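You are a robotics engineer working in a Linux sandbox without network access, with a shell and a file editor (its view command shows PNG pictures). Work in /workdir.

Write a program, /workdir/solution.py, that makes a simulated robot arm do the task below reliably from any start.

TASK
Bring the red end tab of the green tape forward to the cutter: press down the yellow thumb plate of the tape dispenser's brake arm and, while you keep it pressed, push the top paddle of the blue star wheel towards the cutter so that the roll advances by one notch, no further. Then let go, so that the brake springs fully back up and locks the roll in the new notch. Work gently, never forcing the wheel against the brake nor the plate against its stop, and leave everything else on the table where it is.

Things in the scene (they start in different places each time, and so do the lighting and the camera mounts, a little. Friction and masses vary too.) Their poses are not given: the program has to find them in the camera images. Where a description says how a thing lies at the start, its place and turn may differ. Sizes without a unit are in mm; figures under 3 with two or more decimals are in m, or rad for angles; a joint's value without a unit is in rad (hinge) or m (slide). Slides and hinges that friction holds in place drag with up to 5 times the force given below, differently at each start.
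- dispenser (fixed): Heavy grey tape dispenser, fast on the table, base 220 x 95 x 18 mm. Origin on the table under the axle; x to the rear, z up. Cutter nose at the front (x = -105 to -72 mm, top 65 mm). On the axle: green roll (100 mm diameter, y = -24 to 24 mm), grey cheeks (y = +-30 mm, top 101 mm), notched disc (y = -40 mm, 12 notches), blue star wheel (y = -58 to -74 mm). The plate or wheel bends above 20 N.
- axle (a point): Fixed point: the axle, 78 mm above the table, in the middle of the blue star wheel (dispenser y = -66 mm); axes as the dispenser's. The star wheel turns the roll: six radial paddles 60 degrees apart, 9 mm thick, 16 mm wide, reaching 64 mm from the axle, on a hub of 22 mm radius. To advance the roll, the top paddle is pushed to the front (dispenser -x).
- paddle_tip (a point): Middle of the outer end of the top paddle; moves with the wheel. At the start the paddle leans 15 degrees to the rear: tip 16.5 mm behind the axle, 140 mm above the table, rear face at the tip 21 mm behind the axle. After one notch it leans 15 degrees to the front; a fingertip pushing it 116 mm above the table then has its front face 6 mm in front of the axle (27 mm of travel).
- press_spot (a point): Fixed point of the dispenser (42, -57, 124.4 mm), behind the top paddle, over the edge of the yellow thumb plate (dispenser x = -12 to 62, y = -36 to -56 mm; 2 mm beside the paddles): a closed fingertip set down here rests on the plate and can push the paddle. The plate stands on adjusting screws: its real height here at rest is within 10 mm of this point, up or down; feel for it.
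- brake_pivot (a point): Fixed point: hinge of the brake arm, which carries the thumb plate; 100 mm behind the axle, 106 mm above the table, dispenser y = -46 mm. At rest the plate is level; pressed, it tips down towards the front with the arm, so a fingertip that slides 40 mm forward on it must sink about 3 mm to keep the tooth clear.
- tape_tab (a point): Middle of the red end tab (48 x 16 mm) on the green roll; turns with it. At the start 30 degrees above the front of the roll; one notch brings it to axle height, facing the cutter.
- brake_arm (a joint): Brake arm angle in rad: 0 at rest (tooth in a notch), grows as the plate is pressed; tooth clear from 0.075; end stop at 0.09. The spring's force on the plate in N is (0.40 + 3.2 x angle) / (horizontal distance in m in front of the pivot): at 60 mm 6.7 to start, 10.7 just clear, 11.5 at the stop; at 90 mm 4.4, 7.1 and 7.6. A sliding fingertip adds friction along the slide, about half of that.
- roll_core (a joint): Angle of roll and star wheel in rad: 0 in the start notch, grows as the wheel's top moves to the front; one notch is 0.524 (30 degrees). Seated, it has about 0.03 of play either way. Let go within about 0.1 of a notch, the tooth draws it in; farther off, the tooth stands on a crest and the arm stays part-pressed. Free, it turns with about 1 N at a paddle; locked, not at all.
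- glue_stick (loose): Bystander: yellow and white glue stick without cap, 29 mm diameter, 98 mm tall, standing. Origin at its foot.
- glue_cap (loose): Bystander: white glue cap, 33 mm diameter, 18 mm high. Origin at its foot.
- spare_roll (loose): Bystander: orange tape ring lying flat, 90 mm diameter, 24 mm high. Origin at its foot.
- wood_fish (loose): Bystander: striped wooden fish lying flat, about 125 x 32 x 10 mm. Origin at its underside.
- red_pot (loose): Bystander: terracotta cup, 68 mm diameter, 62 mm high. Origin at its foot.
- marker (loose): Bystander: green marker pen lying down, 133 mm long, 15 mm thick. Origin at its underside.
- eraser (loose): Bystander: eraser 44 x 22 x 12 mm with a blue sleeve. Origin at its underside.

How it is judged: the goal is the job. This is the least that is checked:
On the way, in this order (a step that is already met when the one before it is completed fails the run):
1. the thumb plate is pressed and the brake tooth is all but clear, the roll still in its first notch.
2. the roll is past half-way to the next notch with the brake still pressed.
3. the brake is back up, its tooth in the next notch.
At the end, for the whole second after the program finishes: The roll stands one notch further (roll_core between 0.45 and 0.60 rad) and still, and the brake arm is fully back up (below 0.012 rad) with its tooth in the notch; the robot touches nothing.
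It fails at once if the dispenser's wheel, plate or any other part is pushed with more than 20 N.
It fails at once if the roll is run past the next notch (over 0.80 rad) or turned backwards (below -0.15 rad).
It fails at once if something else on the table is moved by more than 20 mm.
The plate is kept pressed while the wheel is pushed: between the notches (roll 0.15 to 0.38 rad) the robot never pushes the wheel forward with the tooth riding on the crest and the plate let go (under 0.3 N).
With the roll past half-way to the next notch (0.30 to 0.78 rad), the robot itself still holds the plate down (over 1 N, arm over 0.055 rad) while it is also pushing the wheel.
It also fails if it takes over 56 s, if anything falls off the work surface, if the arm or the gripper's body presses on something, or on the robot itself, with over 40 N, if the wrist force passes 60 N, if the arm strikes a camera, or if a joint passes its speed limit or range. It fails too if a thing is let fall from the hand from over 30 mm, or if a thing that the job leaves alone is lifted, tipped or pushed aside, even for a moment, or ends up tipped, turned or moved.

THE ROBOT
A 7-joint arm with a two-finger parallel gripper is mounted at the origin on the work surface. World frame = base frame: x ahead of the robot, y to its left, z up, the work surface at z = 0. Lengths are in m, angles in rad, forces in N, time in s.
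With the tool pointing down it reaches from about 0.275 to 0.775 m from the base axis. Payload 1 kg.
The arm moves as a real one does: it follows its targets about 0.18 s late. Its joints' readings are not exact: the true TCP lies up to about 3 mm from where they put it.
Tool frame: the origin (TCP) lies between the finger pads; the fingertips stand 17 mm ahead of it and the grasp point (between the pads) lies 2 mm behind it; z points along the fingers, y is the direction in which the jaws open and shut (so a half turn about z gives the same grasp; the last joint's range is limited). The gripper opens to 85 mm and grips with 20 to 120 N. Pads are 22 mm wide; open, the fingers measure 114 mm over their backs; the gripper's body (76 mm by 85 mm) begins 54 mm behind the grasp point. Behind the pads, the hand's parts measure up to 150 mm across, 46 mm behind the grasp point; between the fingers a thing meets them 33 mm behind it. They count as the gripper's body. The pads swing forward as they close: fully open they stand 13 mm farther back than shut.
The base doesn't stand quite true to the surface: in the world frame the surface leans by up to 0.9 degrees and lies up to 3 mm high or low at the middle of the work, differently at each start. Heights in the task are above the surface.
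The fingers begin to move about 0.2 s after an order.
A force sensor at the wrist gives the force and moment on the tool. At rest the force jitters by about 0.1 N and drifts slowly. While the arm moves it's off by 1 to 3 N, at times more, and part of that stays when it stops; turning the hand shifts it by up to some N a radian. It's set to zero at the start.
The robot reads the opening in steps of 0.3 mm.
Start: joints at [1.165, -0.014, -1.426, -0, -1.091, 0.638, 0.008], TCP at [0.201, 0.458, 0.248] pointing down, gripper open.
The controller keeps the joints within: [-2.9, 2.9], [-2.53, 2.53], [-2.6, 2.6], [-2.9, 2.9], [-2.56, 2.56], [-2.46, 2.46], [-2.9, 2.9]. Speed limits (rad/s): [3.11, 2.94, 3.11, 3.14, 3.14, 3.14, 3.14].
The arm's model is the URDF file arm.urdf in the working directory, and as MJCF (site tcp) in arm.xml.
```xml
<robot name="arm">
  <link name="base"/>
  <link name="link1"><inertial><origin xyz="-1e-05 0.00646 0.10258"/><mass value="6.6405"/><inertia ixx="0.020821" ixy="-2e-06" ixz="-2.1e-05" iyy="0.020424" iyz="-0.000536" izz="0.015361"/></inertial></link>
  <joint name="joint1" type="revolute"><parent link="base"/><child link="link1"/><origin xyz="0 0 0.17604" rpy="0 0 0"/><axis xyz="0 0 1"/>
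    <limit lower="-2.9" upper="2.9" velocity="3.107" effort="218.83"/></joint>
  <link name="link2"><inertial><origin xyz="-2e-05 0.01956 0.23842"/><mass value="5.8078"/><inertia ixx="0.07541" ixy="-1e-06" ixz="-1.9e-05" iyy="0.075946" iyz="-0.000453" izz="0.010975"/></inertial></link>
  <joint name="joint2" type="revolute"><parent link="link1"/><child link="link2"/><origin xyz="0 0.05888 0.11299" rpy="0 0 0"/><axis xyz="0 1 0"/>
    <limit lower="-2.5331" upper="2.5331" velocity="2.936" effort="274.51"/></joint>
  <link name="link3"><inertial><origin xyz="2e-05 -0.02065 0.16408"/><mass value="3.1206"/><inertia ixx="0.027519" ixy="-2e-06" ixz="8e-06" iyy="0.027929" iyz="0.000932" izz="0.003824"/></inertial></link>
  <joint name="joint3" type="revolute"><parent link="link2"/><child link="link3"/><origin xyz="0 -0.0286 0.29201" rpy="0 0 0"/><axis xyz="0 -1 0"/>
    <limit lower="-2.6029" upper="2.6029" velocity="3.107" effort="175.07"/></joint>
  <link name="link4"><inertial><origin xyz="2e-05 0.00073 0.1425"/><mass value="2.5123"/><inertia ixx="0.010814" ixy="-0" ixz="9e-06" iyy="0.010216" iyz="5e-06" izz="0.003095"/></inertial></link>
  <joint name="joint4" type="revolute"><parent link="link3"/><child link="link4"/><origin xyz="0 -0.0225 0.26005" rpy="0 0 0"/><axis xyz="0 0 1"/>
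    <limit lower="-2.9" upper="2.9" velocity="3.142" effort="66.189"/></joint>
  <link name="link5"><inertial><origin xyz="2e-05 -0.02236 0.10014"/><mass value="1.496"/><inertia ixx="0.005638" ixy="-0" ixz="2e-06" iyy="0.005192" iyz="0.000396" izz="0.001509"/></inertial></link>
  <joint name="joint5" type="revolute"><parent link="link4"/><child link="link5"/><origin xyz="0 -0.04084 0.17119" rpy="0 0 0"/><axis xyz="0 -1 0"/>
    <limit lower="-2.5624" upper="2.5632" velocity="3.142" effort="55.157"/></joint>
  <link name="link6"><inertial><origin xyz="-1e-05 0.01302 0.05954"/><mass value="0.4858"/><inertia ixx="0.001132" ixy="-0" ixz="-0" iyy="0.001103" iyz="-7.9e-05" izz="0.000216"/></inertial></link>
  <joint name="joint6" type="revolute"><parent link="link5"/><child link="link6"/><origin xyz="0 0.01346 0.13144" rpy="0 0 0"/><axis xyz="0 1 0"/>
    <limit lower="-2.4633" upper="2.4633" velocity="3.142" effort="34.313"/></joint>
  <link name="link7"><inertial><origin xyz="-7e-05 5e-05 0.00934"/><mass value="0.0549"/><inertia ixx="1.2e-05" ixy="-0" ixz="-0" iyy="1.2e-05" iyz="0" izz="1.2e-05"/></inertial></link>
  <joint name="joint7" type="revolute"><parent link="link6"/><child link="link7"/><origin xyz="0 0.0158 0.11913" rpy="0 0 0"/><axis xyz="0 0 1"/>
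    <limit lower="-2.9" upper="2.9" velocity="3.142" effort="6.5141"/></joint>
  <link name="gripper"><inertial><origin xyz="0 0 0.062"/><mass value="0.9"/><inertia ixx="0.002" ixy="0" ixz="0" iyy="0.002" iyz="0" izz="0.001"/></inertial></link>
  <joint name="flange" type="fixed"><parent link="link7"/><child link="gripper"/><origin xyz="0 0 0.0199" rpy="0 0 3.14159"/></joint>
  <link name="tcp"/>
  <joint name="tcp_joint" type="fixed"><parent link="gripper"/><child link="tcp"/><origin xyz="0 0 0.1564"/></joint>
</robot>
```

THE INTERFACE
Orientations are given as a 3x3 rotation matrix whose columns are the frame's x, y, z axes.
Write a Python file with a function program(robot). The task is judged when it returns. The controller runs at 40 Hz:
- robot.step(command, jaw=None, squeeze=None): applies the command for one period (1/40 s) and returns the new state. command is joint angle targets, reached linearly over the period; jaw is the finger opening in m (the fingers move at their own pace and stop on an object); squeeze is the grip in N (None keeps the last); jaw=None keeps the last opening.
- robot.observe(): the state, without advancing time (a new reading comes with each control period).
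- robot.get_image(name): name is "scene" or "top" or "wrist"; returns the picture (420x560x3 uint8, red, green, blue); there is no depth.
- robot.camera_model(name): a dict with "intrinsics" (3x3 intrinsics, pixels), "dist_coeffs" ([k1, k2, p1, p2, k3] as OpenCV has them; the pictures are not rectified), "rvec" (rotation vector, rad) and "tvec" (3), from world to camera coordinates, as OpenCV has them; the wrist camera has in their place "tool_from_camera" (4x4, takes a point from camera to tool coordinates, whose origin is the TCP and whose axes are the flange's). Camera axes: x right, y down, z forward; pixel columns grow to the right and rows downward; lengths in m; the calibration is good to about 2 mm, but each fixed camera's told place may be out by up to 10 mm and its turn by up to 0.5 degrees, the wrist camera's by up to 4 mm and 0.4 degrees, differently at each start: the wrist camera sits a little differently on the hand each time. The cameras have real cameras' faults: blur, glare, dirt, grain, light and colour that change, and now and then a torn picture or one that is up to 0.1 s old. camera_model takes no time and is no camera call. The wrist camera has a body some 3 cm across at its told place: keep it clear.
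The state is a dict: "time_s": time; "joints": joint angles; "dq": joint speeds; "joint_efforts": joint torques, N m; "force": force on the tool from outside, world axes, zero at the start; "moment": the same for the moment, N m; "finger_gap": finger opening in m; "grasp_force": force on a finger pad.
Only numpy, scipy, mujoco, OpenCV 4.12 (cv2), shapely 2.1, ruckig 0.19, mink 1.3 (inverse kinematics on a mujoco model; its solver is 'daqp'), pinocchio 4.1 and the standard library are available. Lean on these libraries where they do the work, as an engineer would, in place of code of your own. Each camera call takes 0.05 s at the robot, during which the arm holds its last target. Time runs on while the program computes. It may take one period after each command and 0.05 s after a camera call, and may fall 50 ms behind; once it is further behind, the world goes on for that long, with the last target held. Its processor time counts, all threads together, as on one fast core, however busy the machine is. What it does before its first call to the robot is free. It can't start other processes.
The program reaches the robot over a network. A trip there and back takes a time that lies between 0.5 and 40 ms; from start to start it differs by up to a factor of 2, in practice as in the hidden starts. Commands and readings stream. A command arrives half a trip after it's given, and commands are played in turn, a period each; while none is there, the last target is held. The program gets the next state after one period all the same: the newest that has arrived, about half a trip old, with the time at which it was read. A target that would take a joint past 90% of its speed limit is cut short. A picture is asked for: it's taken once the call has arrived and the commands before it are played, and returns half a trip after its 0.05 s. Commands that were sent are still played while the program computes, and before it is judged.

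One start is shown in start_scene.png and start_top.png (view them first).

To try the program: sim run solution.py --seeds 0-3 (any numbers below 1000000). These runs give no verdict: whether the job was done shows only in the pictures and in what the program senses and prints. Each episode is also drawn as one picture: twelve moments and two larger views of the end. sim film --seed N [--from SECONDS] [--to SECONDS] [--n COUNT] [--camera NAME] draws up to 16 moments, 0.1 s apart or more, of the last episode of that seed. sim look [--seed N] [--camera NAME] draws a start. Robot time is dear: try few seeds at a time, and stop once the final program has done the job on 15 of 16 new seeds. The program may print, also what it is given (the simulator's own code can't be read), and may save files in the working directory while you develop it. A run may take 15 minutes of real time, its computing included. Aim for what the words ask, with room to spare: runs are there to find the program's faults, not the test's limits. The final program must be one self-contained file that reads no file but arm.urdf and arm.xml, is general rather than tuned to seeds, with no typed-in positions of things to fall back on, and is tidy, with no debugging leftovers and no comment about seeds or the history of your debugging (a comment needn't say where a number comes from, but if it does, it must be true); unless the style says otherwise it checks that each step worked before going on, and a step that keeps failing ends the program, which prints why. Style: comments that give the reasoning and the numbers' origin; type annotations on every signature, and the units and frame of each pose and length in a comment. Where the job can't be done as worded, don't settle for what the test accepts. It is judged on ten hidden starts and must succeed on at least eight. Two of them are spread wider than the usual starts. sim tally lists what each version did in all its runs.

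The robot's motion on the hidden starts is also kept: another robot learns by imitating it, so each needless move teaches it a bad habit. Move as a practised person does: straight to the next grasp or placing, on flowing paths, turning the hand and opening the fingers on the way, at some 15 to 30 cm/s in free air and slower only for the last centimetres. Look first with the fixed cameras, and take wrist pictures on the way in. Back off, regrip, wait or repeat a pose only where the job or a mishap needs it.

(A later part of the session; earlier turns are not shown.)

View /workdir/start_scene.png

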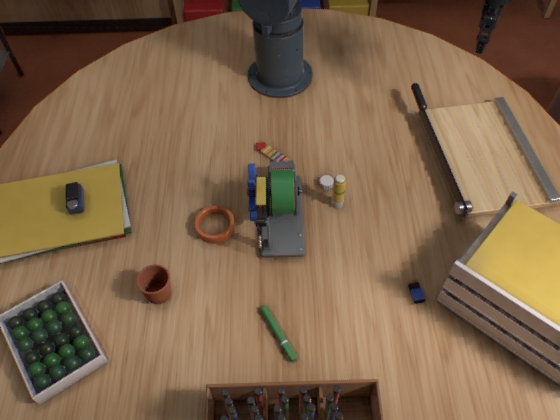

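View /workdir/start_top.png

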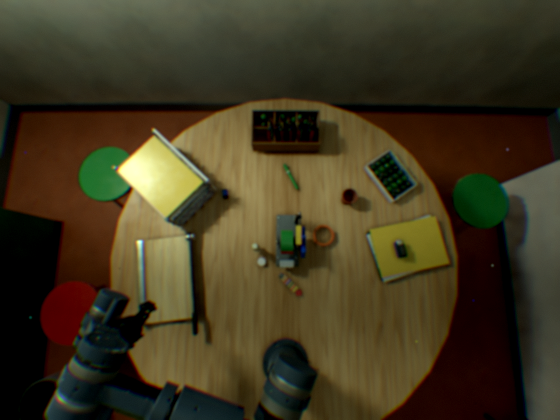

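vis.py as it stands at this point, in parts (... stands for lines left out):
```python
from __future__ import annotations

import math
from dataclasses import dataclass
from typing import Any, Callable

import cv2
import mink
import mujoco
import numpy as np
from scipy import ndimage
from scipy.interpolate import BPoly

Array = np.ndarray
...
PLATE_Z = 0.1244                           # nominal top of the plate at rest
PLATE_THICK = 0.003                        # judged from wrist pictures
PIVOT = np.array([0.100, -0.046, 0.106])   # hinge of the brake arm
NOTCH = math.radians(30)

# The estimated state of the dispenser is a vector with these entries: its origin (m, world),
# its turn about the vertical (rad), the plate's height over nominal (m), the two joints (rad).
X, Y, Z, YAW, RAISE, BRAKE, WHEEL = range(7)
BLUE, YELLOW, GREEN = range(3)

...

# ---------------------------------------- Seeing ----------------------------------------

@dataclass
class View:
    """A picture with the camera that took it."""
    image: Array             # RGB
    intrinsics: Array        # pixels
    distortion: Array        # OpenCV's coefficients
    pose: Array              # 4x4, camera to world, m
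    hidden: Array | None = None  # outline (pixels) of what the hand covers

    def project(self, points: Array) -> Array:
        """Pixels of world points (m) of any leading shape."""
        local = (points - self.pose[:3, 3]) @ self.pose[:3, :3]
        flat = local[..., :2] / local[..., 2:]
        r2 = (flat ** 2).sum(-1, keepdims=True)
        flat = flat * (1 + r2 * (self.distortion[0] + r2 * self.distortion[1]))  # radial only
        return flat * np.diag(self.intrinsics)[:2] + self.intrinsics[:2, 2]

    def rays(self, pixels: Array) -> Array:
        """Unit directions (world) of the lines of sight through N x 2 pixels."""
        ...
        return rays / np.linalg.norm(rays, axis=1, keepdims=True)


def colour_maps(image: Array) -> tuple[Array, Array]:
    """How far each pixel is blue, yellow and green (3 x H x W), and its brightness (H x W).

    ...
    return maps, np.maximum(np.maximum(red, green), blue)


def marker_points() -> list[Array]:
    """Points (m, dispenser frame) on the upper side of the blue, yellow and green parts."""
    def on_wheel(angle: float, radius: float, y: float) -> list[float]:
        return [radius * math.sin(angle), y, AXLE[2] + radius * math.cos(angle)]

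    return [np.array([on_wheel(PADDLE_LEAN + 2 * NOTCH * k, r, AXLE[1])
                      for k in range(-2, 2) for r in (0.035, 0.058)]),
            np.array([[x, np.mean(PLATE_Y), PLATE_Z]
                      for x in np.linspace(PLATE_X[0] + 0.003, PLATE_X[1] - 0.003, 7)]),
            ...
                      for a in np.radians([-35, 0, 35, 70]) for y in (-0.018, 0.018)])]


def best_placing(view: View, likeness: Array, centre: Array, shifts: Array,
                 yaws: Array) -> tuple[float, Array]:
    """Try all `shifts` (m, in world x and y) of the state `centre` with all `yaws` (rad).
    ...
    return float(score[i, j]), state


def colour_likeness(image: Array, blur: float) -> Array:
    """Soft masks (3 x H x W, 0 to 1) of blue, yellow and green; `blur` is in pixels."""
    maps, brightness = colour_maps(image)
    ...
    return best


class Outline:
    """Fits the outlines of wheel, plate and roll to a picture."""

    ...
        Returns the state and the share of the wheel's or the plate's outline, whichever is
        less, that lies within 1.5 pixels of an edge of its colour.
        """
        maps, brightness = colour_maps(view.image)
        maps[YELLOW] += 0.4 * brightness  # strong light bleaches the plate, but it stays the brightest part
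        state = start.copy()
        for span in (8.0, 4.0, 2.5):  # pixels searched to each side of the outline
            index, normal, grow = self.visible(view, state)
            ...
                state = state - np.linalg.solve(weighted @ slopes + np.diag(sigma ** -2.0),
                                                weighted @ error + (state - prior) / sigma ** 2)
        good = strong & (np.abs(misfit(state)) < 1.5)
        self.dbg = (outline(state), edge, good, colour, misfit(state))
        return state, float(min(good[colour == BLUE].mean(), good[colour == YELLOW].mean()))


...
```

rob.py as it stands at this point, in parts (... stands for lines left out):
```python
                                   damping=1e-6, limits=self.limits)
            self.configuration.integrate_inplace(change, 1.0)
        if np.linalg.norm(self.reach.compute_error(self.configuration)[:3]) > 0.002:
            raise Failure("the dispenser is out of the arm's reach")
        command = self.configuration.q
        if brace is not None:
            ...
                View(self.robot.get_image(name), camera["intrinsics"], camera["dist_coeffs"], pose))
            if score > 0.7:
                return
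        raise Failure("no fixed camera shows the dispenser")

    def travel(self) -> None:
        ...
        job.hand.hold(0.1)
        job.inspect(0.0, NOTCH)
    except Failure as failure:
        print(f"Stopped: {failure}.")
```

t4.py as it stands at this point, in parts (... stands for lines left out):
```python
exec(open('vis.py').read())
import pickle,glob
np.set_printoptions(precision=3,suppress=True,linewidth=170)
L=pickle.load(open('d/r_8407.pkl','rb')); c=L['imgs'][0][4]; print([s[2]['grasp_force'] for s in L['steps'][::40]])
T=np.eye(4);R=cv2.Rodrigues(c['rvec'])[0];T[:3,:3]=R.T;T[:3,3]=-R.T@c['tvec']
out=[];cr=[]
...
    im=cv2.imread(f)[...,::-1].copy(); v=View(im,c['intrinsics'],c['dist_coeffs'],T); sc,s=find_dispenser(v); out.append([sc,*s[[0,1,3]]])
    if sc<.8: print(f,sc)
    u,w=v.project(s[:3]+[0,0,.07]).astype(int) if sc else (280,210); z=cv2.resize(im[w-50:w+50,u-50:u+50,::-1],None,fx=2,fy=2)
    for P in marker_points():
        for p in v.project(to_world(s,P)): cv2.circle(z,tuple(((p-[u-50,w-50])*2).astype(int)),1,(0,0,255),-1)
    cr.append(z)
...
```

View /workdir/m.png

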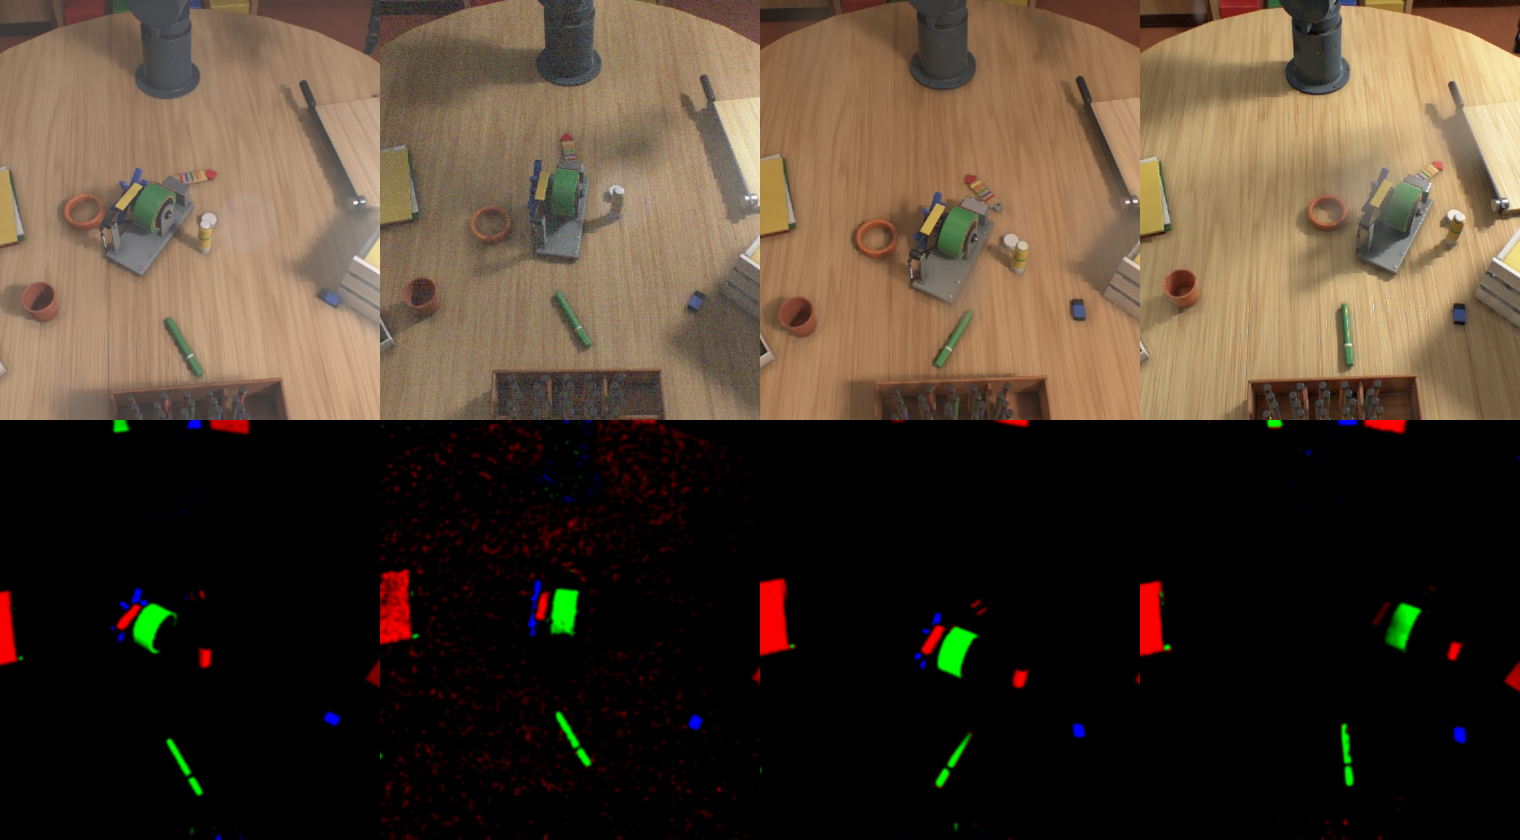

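```bash
cd /workdir; python3 - <<'E'
s=open('vis.py').read()
a=s.index('def colour_likeness'); b=s.index('class Outline')
s=s[:a]+s[b:]
a=s.index('def best_placing')
b=s.index('class Outline')
s=s[:a]+'''def colour_likeness(view: View, state: Array) -> Array:
    """Soft masks (3 x H x W, 0 to 1) of blue, yellow and green for a dispenser near `state`."""
    middle = state[:3] + [0.0, 0.0, AXLE[2]]
    scale = view.intrinsics[0, 0] / np.linalg.norm(middle - view.pose[:3, 3])  # pixels per m
    near = cv2.circle(np.zeros(view.image.shape[:2], np.uint8),
                      view.project(middle).astype(int).tolist(), int(0.11 * scale), 1, -1) > 0
    masks = np.zeros_like(view.purity)
    if near.any():
        # Wood is yellowish too, so yellow has to stand out from the usual colour around it.
        floors = (0.05, float(np.median(view.purity[YELLOW][near][::5])) + 0.03, 0.05)
        for colour, (purity, floor) in enumerate(zip(view.purity, floors)):
            # A smudge on the lens washes colours out: the purest pixels nearby then set the scale.
            floor = float(np.clip(np.percentile(purity[near][::5], 99) - 0.15, floor - 0.12, floor))
            masks[colour] = cv2.GaussianBlur(np.clip((purity - floor) / 0.15, 0, 1), (0, 0),
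                                             max(1.0, 0.002 * scale))
    return masks


def mean_at(mask: Array, pixels: Array) -> Array:
    """Mean of `mask` over each set of pixels (... x N x 2)."""
    u, v = np.moveaxis(np.rint(pixels).astype(int), -1, 0)
    return mask[v.clip(0, mask.shape[0] - 1), u.clip(0, mask.shape[1] - 1)].mean(-1)


def best_placing(view: View, likeness: Array, centre: Array, shifts: Array,
                 yaws: Array) -> tuple[float, Array]:
    """Try all `shifts` (m, in world x and y) of the state `centre` with all `yaws` (rad).

    Returns the best score (0 to 1: how well the marker points hit their colours) and its state.
    """
    origins = np.stack(np.meshgrid(shifts, shifts, [0.0]), -1).reshape(-1, 3) + centre[:3]
    turns = np.array([turn_z(yaw) for yaw in yaws])
    # The shifts are small against the camera's distance, so each one just slides the picture.
    up = np.array([0.0, 0.0, AXLE[2] + 0.03])  # about the markers' mean height
    slides = view.project(origins + up) - view.project(centre[:3] + up)
    score = np.zeros((len(origins), len(yaws)))
    for mask, points in zip(likeness, marker_points(0.0)):
        pixels = view.project(np.einsum("tij,pj->tpi", turns, points) + centre[:3])
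        score += mean_at(mask, pixels + slides[:, None, None]) / 3
    i, j = np.unravel_index(score.argmax(), score.shape)
    state = centre.copy()
    state[:3], state[YAW] = origins[i], yaws[j]
    return float(score[i, j]), state


def find_dispenser(view: View) -> tuple[float, Array]:
    """Try each green patch of a fixed camera as the roll; returns the best score and its state."""
    green = cv2.GaussianBlur(view.purity[GREEN], (0, 0), 1.0) > 0.08
    count, _, stats, centres = cv2.connectedComponentsWithStats(green.astype(np.uint8))
    best = (0.0, np.zeros(7))
    for blob in range(1, count):
        ray = view.rays(centres[blob])[0]
        distance = (AXLE[2] + 0.01 - view.pose[2, 3]) / ray[2]  # the roll's seen side is over the axle
        area = stats[blob, cv2.CC_STAT_AREA] * (distance / view.intrinsics[0, 0]) ** 2  # m^2
        if distance < 0 or not 0.0015 < area < 0.012:  # the roll shows about 48 x 100 mm
            continue
        state = np.zeros(7)
        state[:2] = (view.pose[:3, 3] + distance * ray)[:2]
        likeness = colour_likeness(view, state)
        _, state = best_placing(view, likeness, state, np.linspace(-0.018, 0.018, 7),
                                np.radians(np.arange(-180, 180, 6)))
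        found = best_placing(view, likeness, state, np.linspace(-0.006, 0.006, 7),
                             state[YAW] + np.radians(np.arange(-8, 9)))
        best = max(best, found, key=lambda item: item[0])
    return best


def rough_wheel_angle(view: View, state: Array) -> float:
    """The wheel angle (rad) that best fits the picture, out of one spacing of the paddles."""
    angles = np.arange(-0.22, 2 * NOTCH - 0.22, 0.03)
    points = np.array([marker_points(angle)[BLUE] for angle in angles])
    blueness = cv2.GaussianBlur(view.purity[BLUE], (0, 0), 3.0)
    return float(angles[mean_at(blueness, view.project(to_world(state, points))).argmax()])


'''+s[b:]
a=s.index('def colour_maps'); b=s.index('def marker_points')
s=s[:a]+s[b:]
s=s.replace('''@dataclass
class View:
    """A picture with the camera that took it."""
    image: Array             # RGB
    intrinsics: Array        # pixels
    distortion: Array        # OpenCV's coefficients
    pose: Array              # 4x4, camera to world, m
    hidden: Array | None = None  # outline (pixels) of what the hand covers
''','''class View:
    """An RGB picture with the model and the pose (4x4, camera to world, m) of its camera."""

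    def __init__(self, image: Array, camera: dict, pose: Array) -> None:
        self.image, self.pose = image, pose
        self.intrinsics = np.asarray(camera["intrinsics"], float)
        self.distortion = np.asarray(camera["dist_coeffs"], float)
        self.hidden: Array | None = None  # outline (pixels) of what the hand covers
        # How far each pixel is blue, yellow and green. Differences between channels are blind
        # to white glare and change evenly across a blurred edge, so they are steepest on it.
        red, green, blue = cv2.split(cv2.GaussianBlur(image, (0, 0), 0.7).astype(np.float32))
        self.colours = np.stack([blue - np.maximum(red, green), np.minimum(red, green) - blue,
                                 green - np.maximum(red, blue)])
        self.brightness = np.maximum(np.maximum(red, green), blue)
        self.purity = self.colours / (self.brightness + 15.0)  # 15 levels: quiets grain in the dark
''').replace("from dataclasses import dataclass\n","").replace("Any, Callable","Any").replace("from __future__ import annotations\n\n","")
s=s.replace('''def marker_points() -> list[Array]:
    """Points (m, dispenser frame) on the upper side of the blue, yellow and green parts."""''','''def marker_points(wheel: float) -> list[Array]:
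    """Points (m, dispenser frame) on the blue, yellow and green parts at a `wheel` angle (rad)."""''')
s=s.replace("on_wheel(PADDLE_LEAN + 2 * NOTCH * k, r","on_wheel(PADDLE_LEAN - wheel + 2 * NOTCH * k, r").replace("for k in range(-2, 2) for r in (0.035, 0.058)","for k in (range(-2, 2) if wheel < NOTCH / 2 else range(-1, 3))\n                      for r in (0.035, 0.058)")
s=s.replace('''        maps, brightness = colour_maps(view.image)
        maps[YELLOW] += 0.4 * brightness  # strong light bleaches the plate, but it stays the brightest part
''','''        maps = view.colours.copy()
        maps[YELLOW] += 0.4 * view.brightness  # strong light bleaches the plate, but it stays bright
''')
s=s.replace("        self.dbg = (outline(state), edge, good, colour, misfit(state))\n","")
s=s.replace("import numpy as np\n","import numpy as np\nimport ruckig\n")
s=s.replace("NOTCH = math.radians(30)\n","""NOTCH = math.radians(30)
SPRING_PRELOAD = 0.40                      # N m on the brake arm at rest
SPRING_RATE = 3.2                          # N m/rad
BRAKE_STOP = 0.09                          # the tooth is clear from 0.075
""")
s='''"""Advance the tape dispenser by one notch with one stroke of the shut fingertip.

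A fixed camera finds the dispenser roughly and a wrist picture on the way in fixes it against
the fingertip. The finger lands on the edge of the thumb plate, presses it until the tooth is
clear, slides forward on it so that it pushes the top paddle, and lifts off. Wrist pictures
check the wheel before the brake is let go, and wheel and brake afterwards.

Frames: "world" is the robot's base frame; "dispenser" has its origin on the table under the
axle, x to the rear and z up; "tool" has its origin at the TCP and z along the fingers.
"""
'''+s
open('vis.py','w').write(s)
E
cat > rob.py <<'E'


# ---------------------------------------- Moving ----------------------------------------

PERIOD = 0.025        # s, the controller's
LAG = 0.2             # s from giving a target to reading it back: the arm's 0.18 and the network
PICTURE_TIME = 0.05   # s from the taking of a picture to the first state after it
TIP_AHEAD = 0.017     # m from the TCP to the fingertips
AIR_LIMITS = np.array([0.28, 0.7, 3.0])   # m/s, m/s^2, m/s^3 in free air
TURN_LIMITS = np.array([1.6, 4.0, 16.0])  # rad/s, rad/s^2, rad/s^3 for the hand's turn
# N m/rad: how the joints yield to a contact. Measured as effort against position error for
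# joints 2, 3, 5 and 6, which bear the stroke; the others are estimates.
JOINT_STIFFNESS = np.array([3000.0, 3950.0, 2430.0, 800.0, 780.0, 480.0, 200.0])


class Hand:
    """The shut fingertip, pointing down. A place is [x, y, z (m), heading of tool x (rad)], world."""

    def __init__(self, robot: Any) -> None:
        self.model = mujoco.MjModel.from_xml_path("arm.xml")
        self.data = mujoco.MjData(self.model)
        self.configuration = mink.Configuration(self.model)
        self.reach = mink.FrameTask("tcp", "site", position_cost=1.0, orientation_cost=0.5)
        # Joints 4 and 5 rest unless the reach needs them: five joints can place a downward
        # finger, and each joint that starts or turns round first sticks for some mm of travel.
        self.posture = mink.PostureTask(self.model, cost=[0, 0, 0, 0.005, 0.005, 0, 0])
        self.limits = [mink.ConfigurationLimit(self.model, min_distance_from_limits=0.05)]
        self.robot = robot
        self.read(robot.observe())
        self.configuration.update(self.joints)
        self.posture.set_target(self.joints)
        self.target = np.append(self.tip, math.atan2(self.pose[1, 0], self.pose[0, 0]))
        self.force_zero = np.zeros(3)  # N, world: the sensor's reading in free air
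        self.brace = np.zeros(3)       # N, world: the load that the targets lean against

    def tool_pose(self, joints: Array) -> Array:
        """The tool's pose (4x4, tool to world, m) at `joints` (rad)."""
        self.data.qpos[:] = joints
        mujoco.mj_kinematics(self.model, self.data)
        pose = np.eye(4)
        pose[:3, :3] = self.data.site("tcp").xmat.reshape(3, 3)
        pose[:3, 3] = self.data.site("tcp").xpos
        return pose

    def read(self, state: dict) -> None:
        """Take in a robot state: the tool's pose, the fingertip (m, world) and its Jacobian."""
        self.state, self.joints = state, np.array(state["joints"])
        self.pose = self.tool_pose(self.joints)
        self.tip = self.pose[:3, 3] + TIP_AHEAD * self.pose[:3, 2]
        self.jacobian = np.zeros((3, 7))
        mujoco.mj_comPos(self.model, self.data)
        mujoco.mj_jac(self.model, self.data, self.jacobian, None, self.tip, self.model.body("gripper").id)

    def force(self) -> Array:
        """Force on the finger (N, world)."""
        return self.state["force"] - self.force_zero

    def step(self, place: Array, brace: bool = False) -> None:
        """Command `place` for one period; with `brace`, lean against the level force felt."""
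        self.target = place.copy()
        rotation = mink.SO3.from_matrix(turn_z(place[3]) @ np.diag([1.0, -1.0, -1.0]))
        self.reach.set_target(
            mink.SE3.from_rotation_and_translation(rotation, place[:3] + [0.0, 0.0, TIP_AHEAD]))
        for _ in range(2):
            change = mink.solve_ik(self.configuration, [self.reach, self.posture], 1.0, "daqp",
                                   damping=1e-6, limits=self.limits)
            self.configuration.integrate_inplace(change, 1.0)
        miss = self.reach.compute_error(self.configuration)
        if np.linalg.norm(miss[:3]) > 0.002 or np.linalg.norm(miss[3:]) > 0.03:
            raise Failure("the dispenser is out of the arm's reach")
        # Drag would hold the tip back by about 0.5 mm/N and lift it too. Only 80% of it is
        # made up for, smoothed, so that the loop through the force sensor stays stable.
        self.brace += 0.4 * (brace * 0.8 * self.force() * [1, 1, 0] - self.brace)
        command = self.configuration.q - self.jacobian.T @ self.brace / JOINT_STIFFNESS
        self.read(self.robot.step(command, jaw=0.0))

    def path(self, goal: Array, duration: float, end_velocity: Array) -> Array:
        """Places, one a period, from rest at the present target to `goal` with least jerk."""
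        rest, count = np.zeros(4), math.ceil(duration / PERIOD)
        curve = BPoly.from_derivatives([0.0, count * PERIOD],
                                       [[self.target, rest, rest], [goal, end_velocity, rest]])
        return curve(PERIOD * np.arange(1, count + 1))

    def move(self, goal: Array, duration: float) -> None:
        """Make a short move to the place `goal` in `duration` (s)."""
        for place in self.path(goal, duration, np.zeros(4)):
            self.step(place)

    def travel(self, goal: Array) -> None:
        """Cross the table to the place `goal`, turning on the way and coming down at the end."""
        start, way = self.target, goal - self.target
        limits = np.minimum(AIR_LIMITS / max(np.linalg.norm(way[:2]), 0.01),
                            TURN_LIMITS / max(abs(way[3]), 0.01))
        request, progress = ruckig.InputParameter(1), ruckig.Trajectory(1)
        request.current_position, request.target_position = [0.0], [1.0]
        request.max_velocity, request.max_acceleration, request.max_jerk = limits[:, None].tolist()
        ruckig.Ruckig(1).calculate(request, progress)
        # The descent outlasts the level move by the arm's lag, so that a picture taken right
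        # afterwards has no sideways motion in it.
        duration = progress.duration + LAG
        descent = min(1.2, duration)
        for time in np.arange(PERIOD, duration + PERIOD, PERIOD):
            level = progress.at_time(min(time, progress.duration))[0][0]
            down = 0.5 - 0.5 * math.cos(math.pi * np.clip(1 + (time - duration) / descent, 0, 1))
            self.step(start + way * [level, level, down, level])

    def picture(self) -> tuple[Array, Array]:
        """A wrist picture, and the tool's pose (4x4, tool to world, m) when it was taken."""
        before = self.state
        image = self.robot.get_image("wrist")
        self.read(self.robot.observe())
        back = PICTURE_TIME / max(self.state["time_s"] - before["time_s"], PICTURE_TIME)
        return image, self.tool_pose(self.joints + back * (before["joints"] - self.joints))


# ---------------------------------------- The job ----------------------------------------

# Places and lengths of the fingertip, in m in the dispenser frame.
LANE_Y = -0.057      # the task's press spot: half on the plate, half behind the paddle
LOOK_SPOT = np.array([0.072, LANE_Y, 0.195])  # 55 mm over the paddles, with all parts in view
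LIFT_OFF = np.array([0.018, 0.0, 0.060])      # up and away from the paddle, short of the next one
RUN_UP = 0.008       # from touching the plate to meeting the paddle: room to press it first
FEEL_RANGE = 0.009   # the plate is felt for from this far over its seen height to as far under
# Forward travel per unit of descent. Over about 0.3 the shoulder joint already turns the way
# it will in the slide; were it to turn round there, it would stick and the tip would dig in.
SLANT = 0.6
# The finger's front face as (distance from its middle, height over its tip): the pad, then
# the back, which is half of the 114 - 85 mm that the open fingers add to the opening.
FINGER_FRONT = np.array([[0.0075, 0.0], [0.0145, 0.010]])

FEEL_SPEED = 0.012   # m/s down; the lag then takes up half of the plate's 5 mm of travel
SLIDE_SPEED = 0.018  # m/s
SLIDE_RAMP = 0.04    # m/s^2
TRACKING = 5.0       # 1/s, gain on the fingertip's foreseen error
PRESSED = 0.085      # rad, brake angle to hold: tooth clear, short of the stop
TOUCH_FORCE = 3.0    # N: about half the least force that moves the plate
JAM_FORCE = 15.0     # N along the stroke or upward: well over the drag or the spring, under 20
WHEEL_SLACK = 0.05   # rad: half the range from which the tooth draws the wheel in
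GOOD_FIT = 0.5       # least share of an outline that must lie on its edges
GOOD_MATCH = 0.45    # least correlation for the fingers' pattern
ATTEMPTS = 3

# How well each entry of the state is known before the first wrist picture, and at later ones.
FIRST_SIGMA = np.array([0.02, 0.02, 0.005, 0.1, 0.006, 0.0001, 0.02])
LATER_SIGMA = np.array([0.002, 0.002, 0.002, 0.003, 0.0005, 0.05, 0.2])


def pushing_x(wheel: float, tip_z: float) -> float:
    """The fingertip's x at which, at height `tip_z`, it meets the top paddle at angle `wheel`.

    In m and rad, dispenser frame.
    """
    lean = PADDLE_LEAN - wheel
    top = PADDLE_REACH * math.cos(lean) - PADDLE_HALF_THICK * math.sin(lean)
    heights = np.linspace(tip_z - AXLE[2], top, 60)  # over the axle
    paddle = heights * math.tan(lean) + PADDLE_HALF_THICK / math.cos(lean)
    finger = np.interp(heights - heights[0], FINGER_FRONT[:, 1], FINGER_FRONT[:, 0])
    return float(np.max(paddle + finger))


class Job:
    """The steps of the task, and what is known of the dispenser so far."""

    def __init__(self, robot: Any) -> None:
        self.outline = Outline()
        self.robot = robot
        self.hand = Hand(robot)
        self.camera = robot.camera_model("wrist")
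        self.mount = np.array(self.camera["tool_from_camera"])  # 4x4, camera to tool, m
        self.tip_pixel = np.zeros(2)
        self.mount_checked = False
        self.plate_felt = False
        self.state = np.zeros(7)
        self.pressed = PRESSED  # rad: the brake angle aimed at, as trimmed by force

    def place(self, point: Array) -> Array:
        """The hand's place for a fingertip `point` (m, dispenser frame).

        The pads lie one behind the other along the stroke, so that their width spans plate
        and paddle, and the wrist camera is on the wheel's outer side.
        """
        return np.append(to_world(self.state, point), self.state[YAW] - math.pi / 2)

    def tip(self) -> Array:
        """Where the fingertip is (m, dispenser frame)."""
        return to_dispenser(self.state, self.hand.tip)

    def plate_z(self, x: float, brake: float) -> float:
        """Height of the plate at `x` with the arm at angle `brake` (m and rad, dispenser frame)."""
        return PLATE_Z + self.state[RAISE] - brake * (PIVOT[0] - x)

    def survey(self) -> None:
        """Find the dispenser to some 15 mm; the farther top camera is only asked when in doubt."""
        best = 0.0
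        for name in ("scene", "scene", "top", "top"):
            camera = self.robot.camera_model(name)
            pose = np.eye(4)
            pose[:3, :3] = cv2.Rodrigues(np.array(camera["rvec"]))[0].T
            pose[:3, 3] = -pose[:3, :3] @ camera["tvec"]
            score, state = find_dispenser(View(self.robot.get_image(name), camera, pose))
            if score > best:
                best, self.state = score, state
            if best > 0.7:
                return
        if best < 0.55:  # a green thing with no wheel and plate beside it scores about a third
            raise Failure("no fixed camera shows the dispenser")

    def check_mount(self, image: Array) -> None:
        """Shift the wrist camera's told place so that it sees the fingertip where that is."""
        told = View(image, self.camera, np.array(self.camera["tool_from_camera"]))  # in the tool frame
        self.tip_pixel = told.project(SEAM_POINT) - SEAM_PIXEL
        match, pixel = find_fingertip(image, self.tip_pixel)
        if match > GOOD_MATCH:
            ray = told.rays(pixel + SEAM_PIXEL)[0]
            self.mount[:3, 3] = SEAM_POINT - ray * ((SEAM_POINT - told.pose[:3, 3]) @ ray)
            self.tip_pixel, self.mount_checked = pixel, True

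    def wrist_view(self, image: Array, tool_pose: Array) -> View:
        """The view of a wrist picture taken at `tool_pose` (4x4, tool to world, m)."""
        view = View(image, self.camera, tool_pose @ self.mount)
        view.hidden = (HAND_OUTLINE + self.tip_pixel).astype(np.float32)
        return view

    def locate(self) -> None:
        """Fix the dispenser against the fingertip, from the look spot."""
        # If a picture fails twice, a step aside moves the parts out from behind dirt or glare.
        for aside in (None, None, [0.0, 0.0, 0.01], [-0.04, 0.0, 0.01], [0.0, 0.03, 0.02]):
            if aside is not None:
                self.hand.move(self.place(LOOK_SPOT + aside), 0.6)
                self.hand.move(self.hand.target, LAG)
            image, tool_pose = self.hand.picture()
            if not self.mount_checked:
                self.check_mount(image)
            view = self.wrist_view(image, tool_pose)
            score, rough = best_placing(view, colour_likeness(view, self.state), self.state,
                                        np.linspace(-0.036, 0.036, 19),
                                        self.state[YAW] + np.radians(np.arange(-12, 13, 3)))
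            state, quality = self.outline.fit(view, self.state, FIRST_SIGMA, rough)
            if quality > GOOD_FIT:
                self.state = state
                return
            if score > 0.6:
                self.state = rough
        raise Failure("the wrist camera cannot make out the wheel and the plate")

    def inspect(self, brake: float) -> bool:
        """Read both joints from a wrist picture, starting from `brake` (rad); False if unclear."""
        for _ in range(ATTEMPTS):
            view = self.wrist_view(*self.hand.picture())
            guess = self.state.copy()
            guess[BRAKE], guess[WHEEL] = brake, rough_wheel_angle(view, self.state)
            state, quality = self.outline.fit(view, guess, LATER_SIGMA, guess)
            if quality > GOOD_FIT:
                self.state[[BRAKE, WHEEL]] = state[[BRAKE, WHEEL]]
                return True
        return False

    def land(self) -> None:
        """Come down on a slant behind the top paddle until the plate is felt."""
        hand = self.hand
        x = pushing_x(self.state[WHEEL], self.plate_z(0.02, PRESSED)) + RUN_UP
        plate = self.plate_z(x, self.state[BRAKE])
        gate = self.place(np.array([x + SLANT * FEEL_RANGE, LANE_Y, plate + FEEL_RANGE]))
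        velocity = FEEL_SPEED * np.append(turn_z(self.state[YAW]) @ [-SLANT, 0.0, -1.0], 0.0)
        readings = [hand.state["force"]]
        for place in hand.path(gate, 0.9, velocity):
            hand.step(place)
            readings.append(hand.state["force"])
            if np.linalg.norm(readings[-1] - readings[0]) > 8.0:  # N: beyond the error of motion
                raise Failure("the finger met something on the way down")
        # The sensor shifts as the hand turns and moves, so it is zeroed on the readings just
        # before the touch. A touch has to last for two readings; the first gives its height.
        heights: list[float] = []
        while len(heights) < 2:
            hand.step(hand.target + PERIOD * velocity)
            hand.force_zero = np.median(readings[-14:-2], axis=0)
            readings.append(hand.state["force"])
            heights = heights + [self.tip()[2]] if hand.force()[2] > TOUCH_FORCE else []
            if to_dispenser(self.state, hand.target[:3])[2] < plate - FEEL_RANGE - FEEL_SPEED * LAG:
                raise Failure("the finger felt no plate")
        if not self.plate_felt:
            self.state[Z] += heights[0] - plate
            self.plate_felt = True

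    def trim(self, tip: Array, force: Array, paddle_rising: bool) -> None:
        """Ease off if the plate meets its stop, and press on if it goes slack.

        The table's lean alone can use up the 1 mm between a clear tooth and the stop.
        `tip` is in m and `force` in N, dispenser frame.
        """
        # The force that just brings the arm to its stop; drag acts above the hinge and helps.
        drag = np.clip(force[0], 0.0, max(force[2], 0.0))
        at_stop = ((SPRING_PRELOAD + SPRING_RATE * BRAKE_STOP - drag * (tip[2] - PIVOT[2]))
                   / (PIVOT[0] - tip[0]))
        # Until it is upright the paddle rises along the finger, and its friction adds some N.
        surplus = force[2] - np.clip(force[2], 0.7 * at_stop, at_stop + (4.0 if paddle_rising else 0.7))
        self.pressed = float(np.clip(self.pressed - 0.008 * PERIOD * surplus,  # rad/s for each N
                                     PRESSED - 0.009, PRESSED + 0.012))

    def stroke(self, end_x: float, velocity: Array) -> None:
        """Press the plate, then slide on it to `end_x` (m), starting at `velocity` (m/s).

        Both are in the dispenser frame. The joints yield by millimetres, so the target is
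        steered by where the fingertip will be once the motion on its way has arrived.
        """
        hand = self.hand
        meeting_x = pushing_x(self.state[WHEEL], self.plate_z(0.02, PRESSED))
        upright_x = pushing_x(PADDLE_LEAN, self.plate_z(0.02, PRESSED))
        aim = to_dispenser(self.state, hand.target[:3])
        on_its_way = velocity * LAG
        sliding = False
        for _ in range(round(8.0 / PERIOD)):  # a stroke takes about 3 s
            tip, force = self.tip(), hand.force() @ turn_z(self.state[YAW])
            if force[2] > JAM_FORCE or np.linalg.norm(force[:2]) > JAM_FORCE:
                raise Failure(f"the stroke met {np.linalg.norm(force):.0f} N, so something is jammed")
            if tip[0] < end_x + 0.0005:
                return
            if not sliding and tip[2] < self.plate_z(tip[0], self.pressed) + 0.0005:
                if force[2] < TOUCH_FORCE:
                    self.plate_felt = False
                    raise Failure("the plate does not push back where it was felt")
                sliding = True
            if sliding:
                self.trim(tip, force, upright_x < tip[0] < meeting_x + 0.002)
            coming = tip + on_its_way
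            sink = np.clip(TRACKING * (coming[2] - self.plate_z(coming[0], self.pressed)),
                           -FEEL_SPEED, FEEL_SPEED)
            if sliding:
                forward = np.clip(TRACKING * (coming[0] - end_x), 0.002, SLIDE_SPEED)
            else:  # keep to the slant, but off the paddle while the tooth is in its notch
                forward = max(SLANT * sink, 0.005) if coming[0] > meeting_x + 0.001 else 0.0
            forward = min(forward, SLIDE_RAMP * PERIOD - velocity[0])
            velocity = np.array([-forward, 0.4 * TRACKING * (LANE_Y - coming[1]),
                                 -sink - self.pressed * forward])
            aim = aim + PERIOD * velocity
            on_its_way = on_its_way + PERIOD * (velocity - on_its_way / LAG)
            hand.step(self.place(aim), brace=True)
        raise Failure("the stroke did not reach its end")

    def advance(self) -> None:
        """With the finger on the plate, bring the wheel to the next notch and check that it is."""
        tip_z = self.plate_z(0.005, PRESSED)  # m, about where the stroke ends
        # The wheel can't be pulled back, so with an unchecked camera mount the first push stops short.
        goal = NOTCH - 0.01 if self.mount_checked else NOTCH - 0.13
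        self.stroke(pushing_x(goal, tip_z), FEEL_SPEED * np.array([-SLANT, 0.0, -1.0]))
        for _ in range(ATTEMPTS):
            if not self.inspect(PRESSED) or self.state[WHEEL] > NOTCH - WHEEL_SLACK:
                return
            missing = pushing_x(self.state[WHEEL], tip_z) - pushing_x(NOTCH - 0.01, tip_z)
            if self.state[WHEEL] < NOTCH / 2:
                break
            self.stroke(self.tip()[0] - missing, np.zeros(3))
        raise Failure("the wheel does not follow the finger")

    def let_go(self) -> None:
        """Lift off, so that the brake springs up, to where the camera sees the whole plate."""
        self.hand.move(self.place(self.tip() + LIFT_OFF), 0.9)

    def run(self) -> None:
        """Do the job; the stroke is repeated only if the wheel is seen to be short of the notch."""
        self.survey()
        self.hand.travel(self.place(LOOK_SPOT))
        self.locate()
        for _ in range(ATTEMPTS):
            try:
                self.land()
                self.advance()
            except Failure as failure:
                print(f"Letting go: {failure}.")
            self.let_go()
            if not self.inspect(BRAKE_STOP / 3):
                raise Failure("the brake is let go, but the wrist pictures do not show the result")
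            wheel, brake = self.state[WHEEL], self.state[BRAKE]
            # A tooth on a crest holds the arm near 0.075 rad, so half of that tells it from seated.
            seated = brake < 0.037
            if seated and abs(wheel - NOTCH) < 1.5 * WHEEL_SLACK:
                print(f"Done: wheel seen at {wheel:.3f} rad, brake at {brake:.3f} rad.")
                return
            if wheel > NOTCH:
                raise Failure(f"the wheel stands past the notch, at {wheel:.2f} rad")
            if seated:
                self.state[BRAKE] = 0.0
        raise Failure(f"the wheel is still short of the notch after {ATTEMPTS} strokes")


def program(robot: Any) -> None:
    """Entry point: advance the tape by one notch, or print why that could not be done."""
    try:
        Job(robot).run()
    except Failure as failure:
        print(f"Stopped: {failure}.")
E
cat >> dbg.py <<'E'

_fit = Outline.fit
def fit2(self, v, p, sg, st):
    r = _fit(self, v, p, sg, st); print('fit', r[0], round(r[1], 2), 'd', ((r[0] - p)[:3] * 1e3).round(1), 'w0 %.2f' % st[WHEEL]); return r
Outline.fit = fit2
_ff = find_fingertip
def find_fingertip(im, e):
    r = _ff(im, e); print('finger', round(r[0], 2), r[1] - e); return r
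_fd = find_dispenser
def find_dispenser(v):
    r = _fd(v); print('coarse', round(r[0], 2)); return r
_land = Job.land
def land2(self):
    z = self.state[Z]; _land(self); print('touch dz %.1f' % ((self.state[Z] - z) * 1e3), self.tip())
Job.land = land2
_st = Job.stroke
def st2(self, *a):
    _st(self, *a); print('end', round(a[0], 4), self.tip(), 'pressed %.4f' % self.pressed)
Job.stroke = st2
E
sed -i 's/View(im,c\[.intrinsics.\],c\[.dist_coeffs.\],T)/View(im,c,T)/; s/marker_points()/marker_points(0.)/' t4.py; python3 t4.py
cat > t6.py <<'E'
exec(open('vis.py').read()+open('rob.py').read())
import pickle
np.set_printoptions(precision=3,suppress=True,linewidth=170)
for f in ('d/r_8407.pkl','d/keep4.pkl','d/r_4783.pkl'):
    L=pickle.load(open(f,'rb'))
    class R:
        def observe(s): return L['steps'][0][2]
    H=Hand(R()); O=Outline()
    for n,im,st,s,c in L['imgs'][-2:]:
        v=View(im,c,H.tool_pose(st['joints'])@L['mount']); v.hidden=L['hidden']; g=s.copy(); g[WHEEL]=rough_wheel_angle(v,s); g[BRAKE]=.03; print(g[WHEEL],O.fit(v,g,LATER_SIGMA,g))
# kinematic check of travel over a wide range
for x,y,yaw in [(.45,.3,-.9),(.7,.0,0),(.72,.15,.5),(.55,.25,-1.1),(.4,-.3,.9),(.55,-.25,-1.),(.35,0,0)]:
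    Q=[]
    class R:
        def observe(s): return L['steps'][0][2]
        def camera_model(s,n): return L['imgs'][-1][4]
        def step(s,q,jaw): Q.append(q); return dict(joints=q,force=np.zeros(3))
    J=Job(R()); J.state[[0,1,3]]=x,y,yaw
    try: J.hand.travel(J.place(LOOK_SPOT)); J.hand.move(J.place(np.array([0,-.057,.11])),1.); print(x,y,yaw,len(Q)*.025,Q[-41],(np.abs(np.diff(Q,axis=0)).max(0)*40))
    except Failure as e: print(x,y,yaw,e,Q[-1])
E
python3 t6.py
```

View /workdir/m.png

```text
[0.0, 0.0, 0.0, 0.0, 0.0, 0.0, 3.8237809482961893, 5.239739986136556, 4.365223436616361, 3.705520131625235, 0.0]
d/ls_137.png 0.7616158425807953
d/ls_138.png 0.5474643893539906
[ 0.547  0.478 -0.128 -0.768] [0.994 0.648 0.205 0.75 ] [0.547 0.762 0.801 0.814 0.815 0.826 0.837 0.85  0.857 0.88  0.888 0.903 0.908 0.92  0.924 0.925 0.929 0.937 0.939 0.953 0.956 0.959 0.963 0.966 0.967 0.97  0.972 0.973
 0.978 0.979 0.979 0.979 0.982 0.982 0.984 0.984 0.987 0.989 0.989 0.994]
0.47 (array([ 0.53 , -0.036, -0.001, -0.141,  0.003,  0.072,  0.515]), 0.6201550387596899)
0.53 (array([ 0.529, -0.036, -0.001, -0.141,  0.003,  0.006,  0.539]), 0.8387096774193549)
0.47 (array([ 0.568, -0.023,  0.002, -0.345,  0.003,  0.092,  0.518]), 0.768)
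0.5 (array([ 0.567, -0.024,  0.002, -0.347,  0.003, -0.003,  0.513]), 0.9173553719008265)
-0.04000000000000001 (array([ 0.568, -0.024,  0.001, -0.344,  0.003,  0.085, -0.008]), 0.8444444444444444)
-0.010000000000000009 (array([ 0.567, -0.024,  0.002, -0.346,  0.003, -0.001, -0.009]), 0.9316239316239316)
0.45 0.3 -0.9 the dispenser is out of the arm's reach [ 0.448 -0.028 -1.486  0.002 -1.091  0.593  2.85 ]
0.7 0.0 0 the dispenser is out of the arm's reach [-0.068  1.325  0.275  0.    -1.016  1.076  1.5  ]
0.72 0.15 0.5 the dispenser is out of the arm's reach [ 0.226  1.24   0.188  0.    -1.031  1.058  1.066]
0.55 0.25 -1.1 the dispenser is out of the arm's reach [ 0.327  0.15  -1.293  0.    -1.091  0.607  2.844]
0.4 -0.3 0.9 4.675 [-0.511  0.215 -1.256  0.    -1.091  0.579  0.159] [0.791 0.691 0.613 0.    0.    0.312 0.259]
0.55 -0.25 -1.0 4.95 [-0.557  0.483 -0.934  0.    -1.091  0.633  2.014] [0.769 0.759 0.79  0.    0.    0.391 0.887]
0.35 0 0 3.85 [-0.125 -0.262 -1.726  0.    -1.091  0.586  1.445] [0.767 0.573 0.642 0.    0.    0.234 0.855]
```

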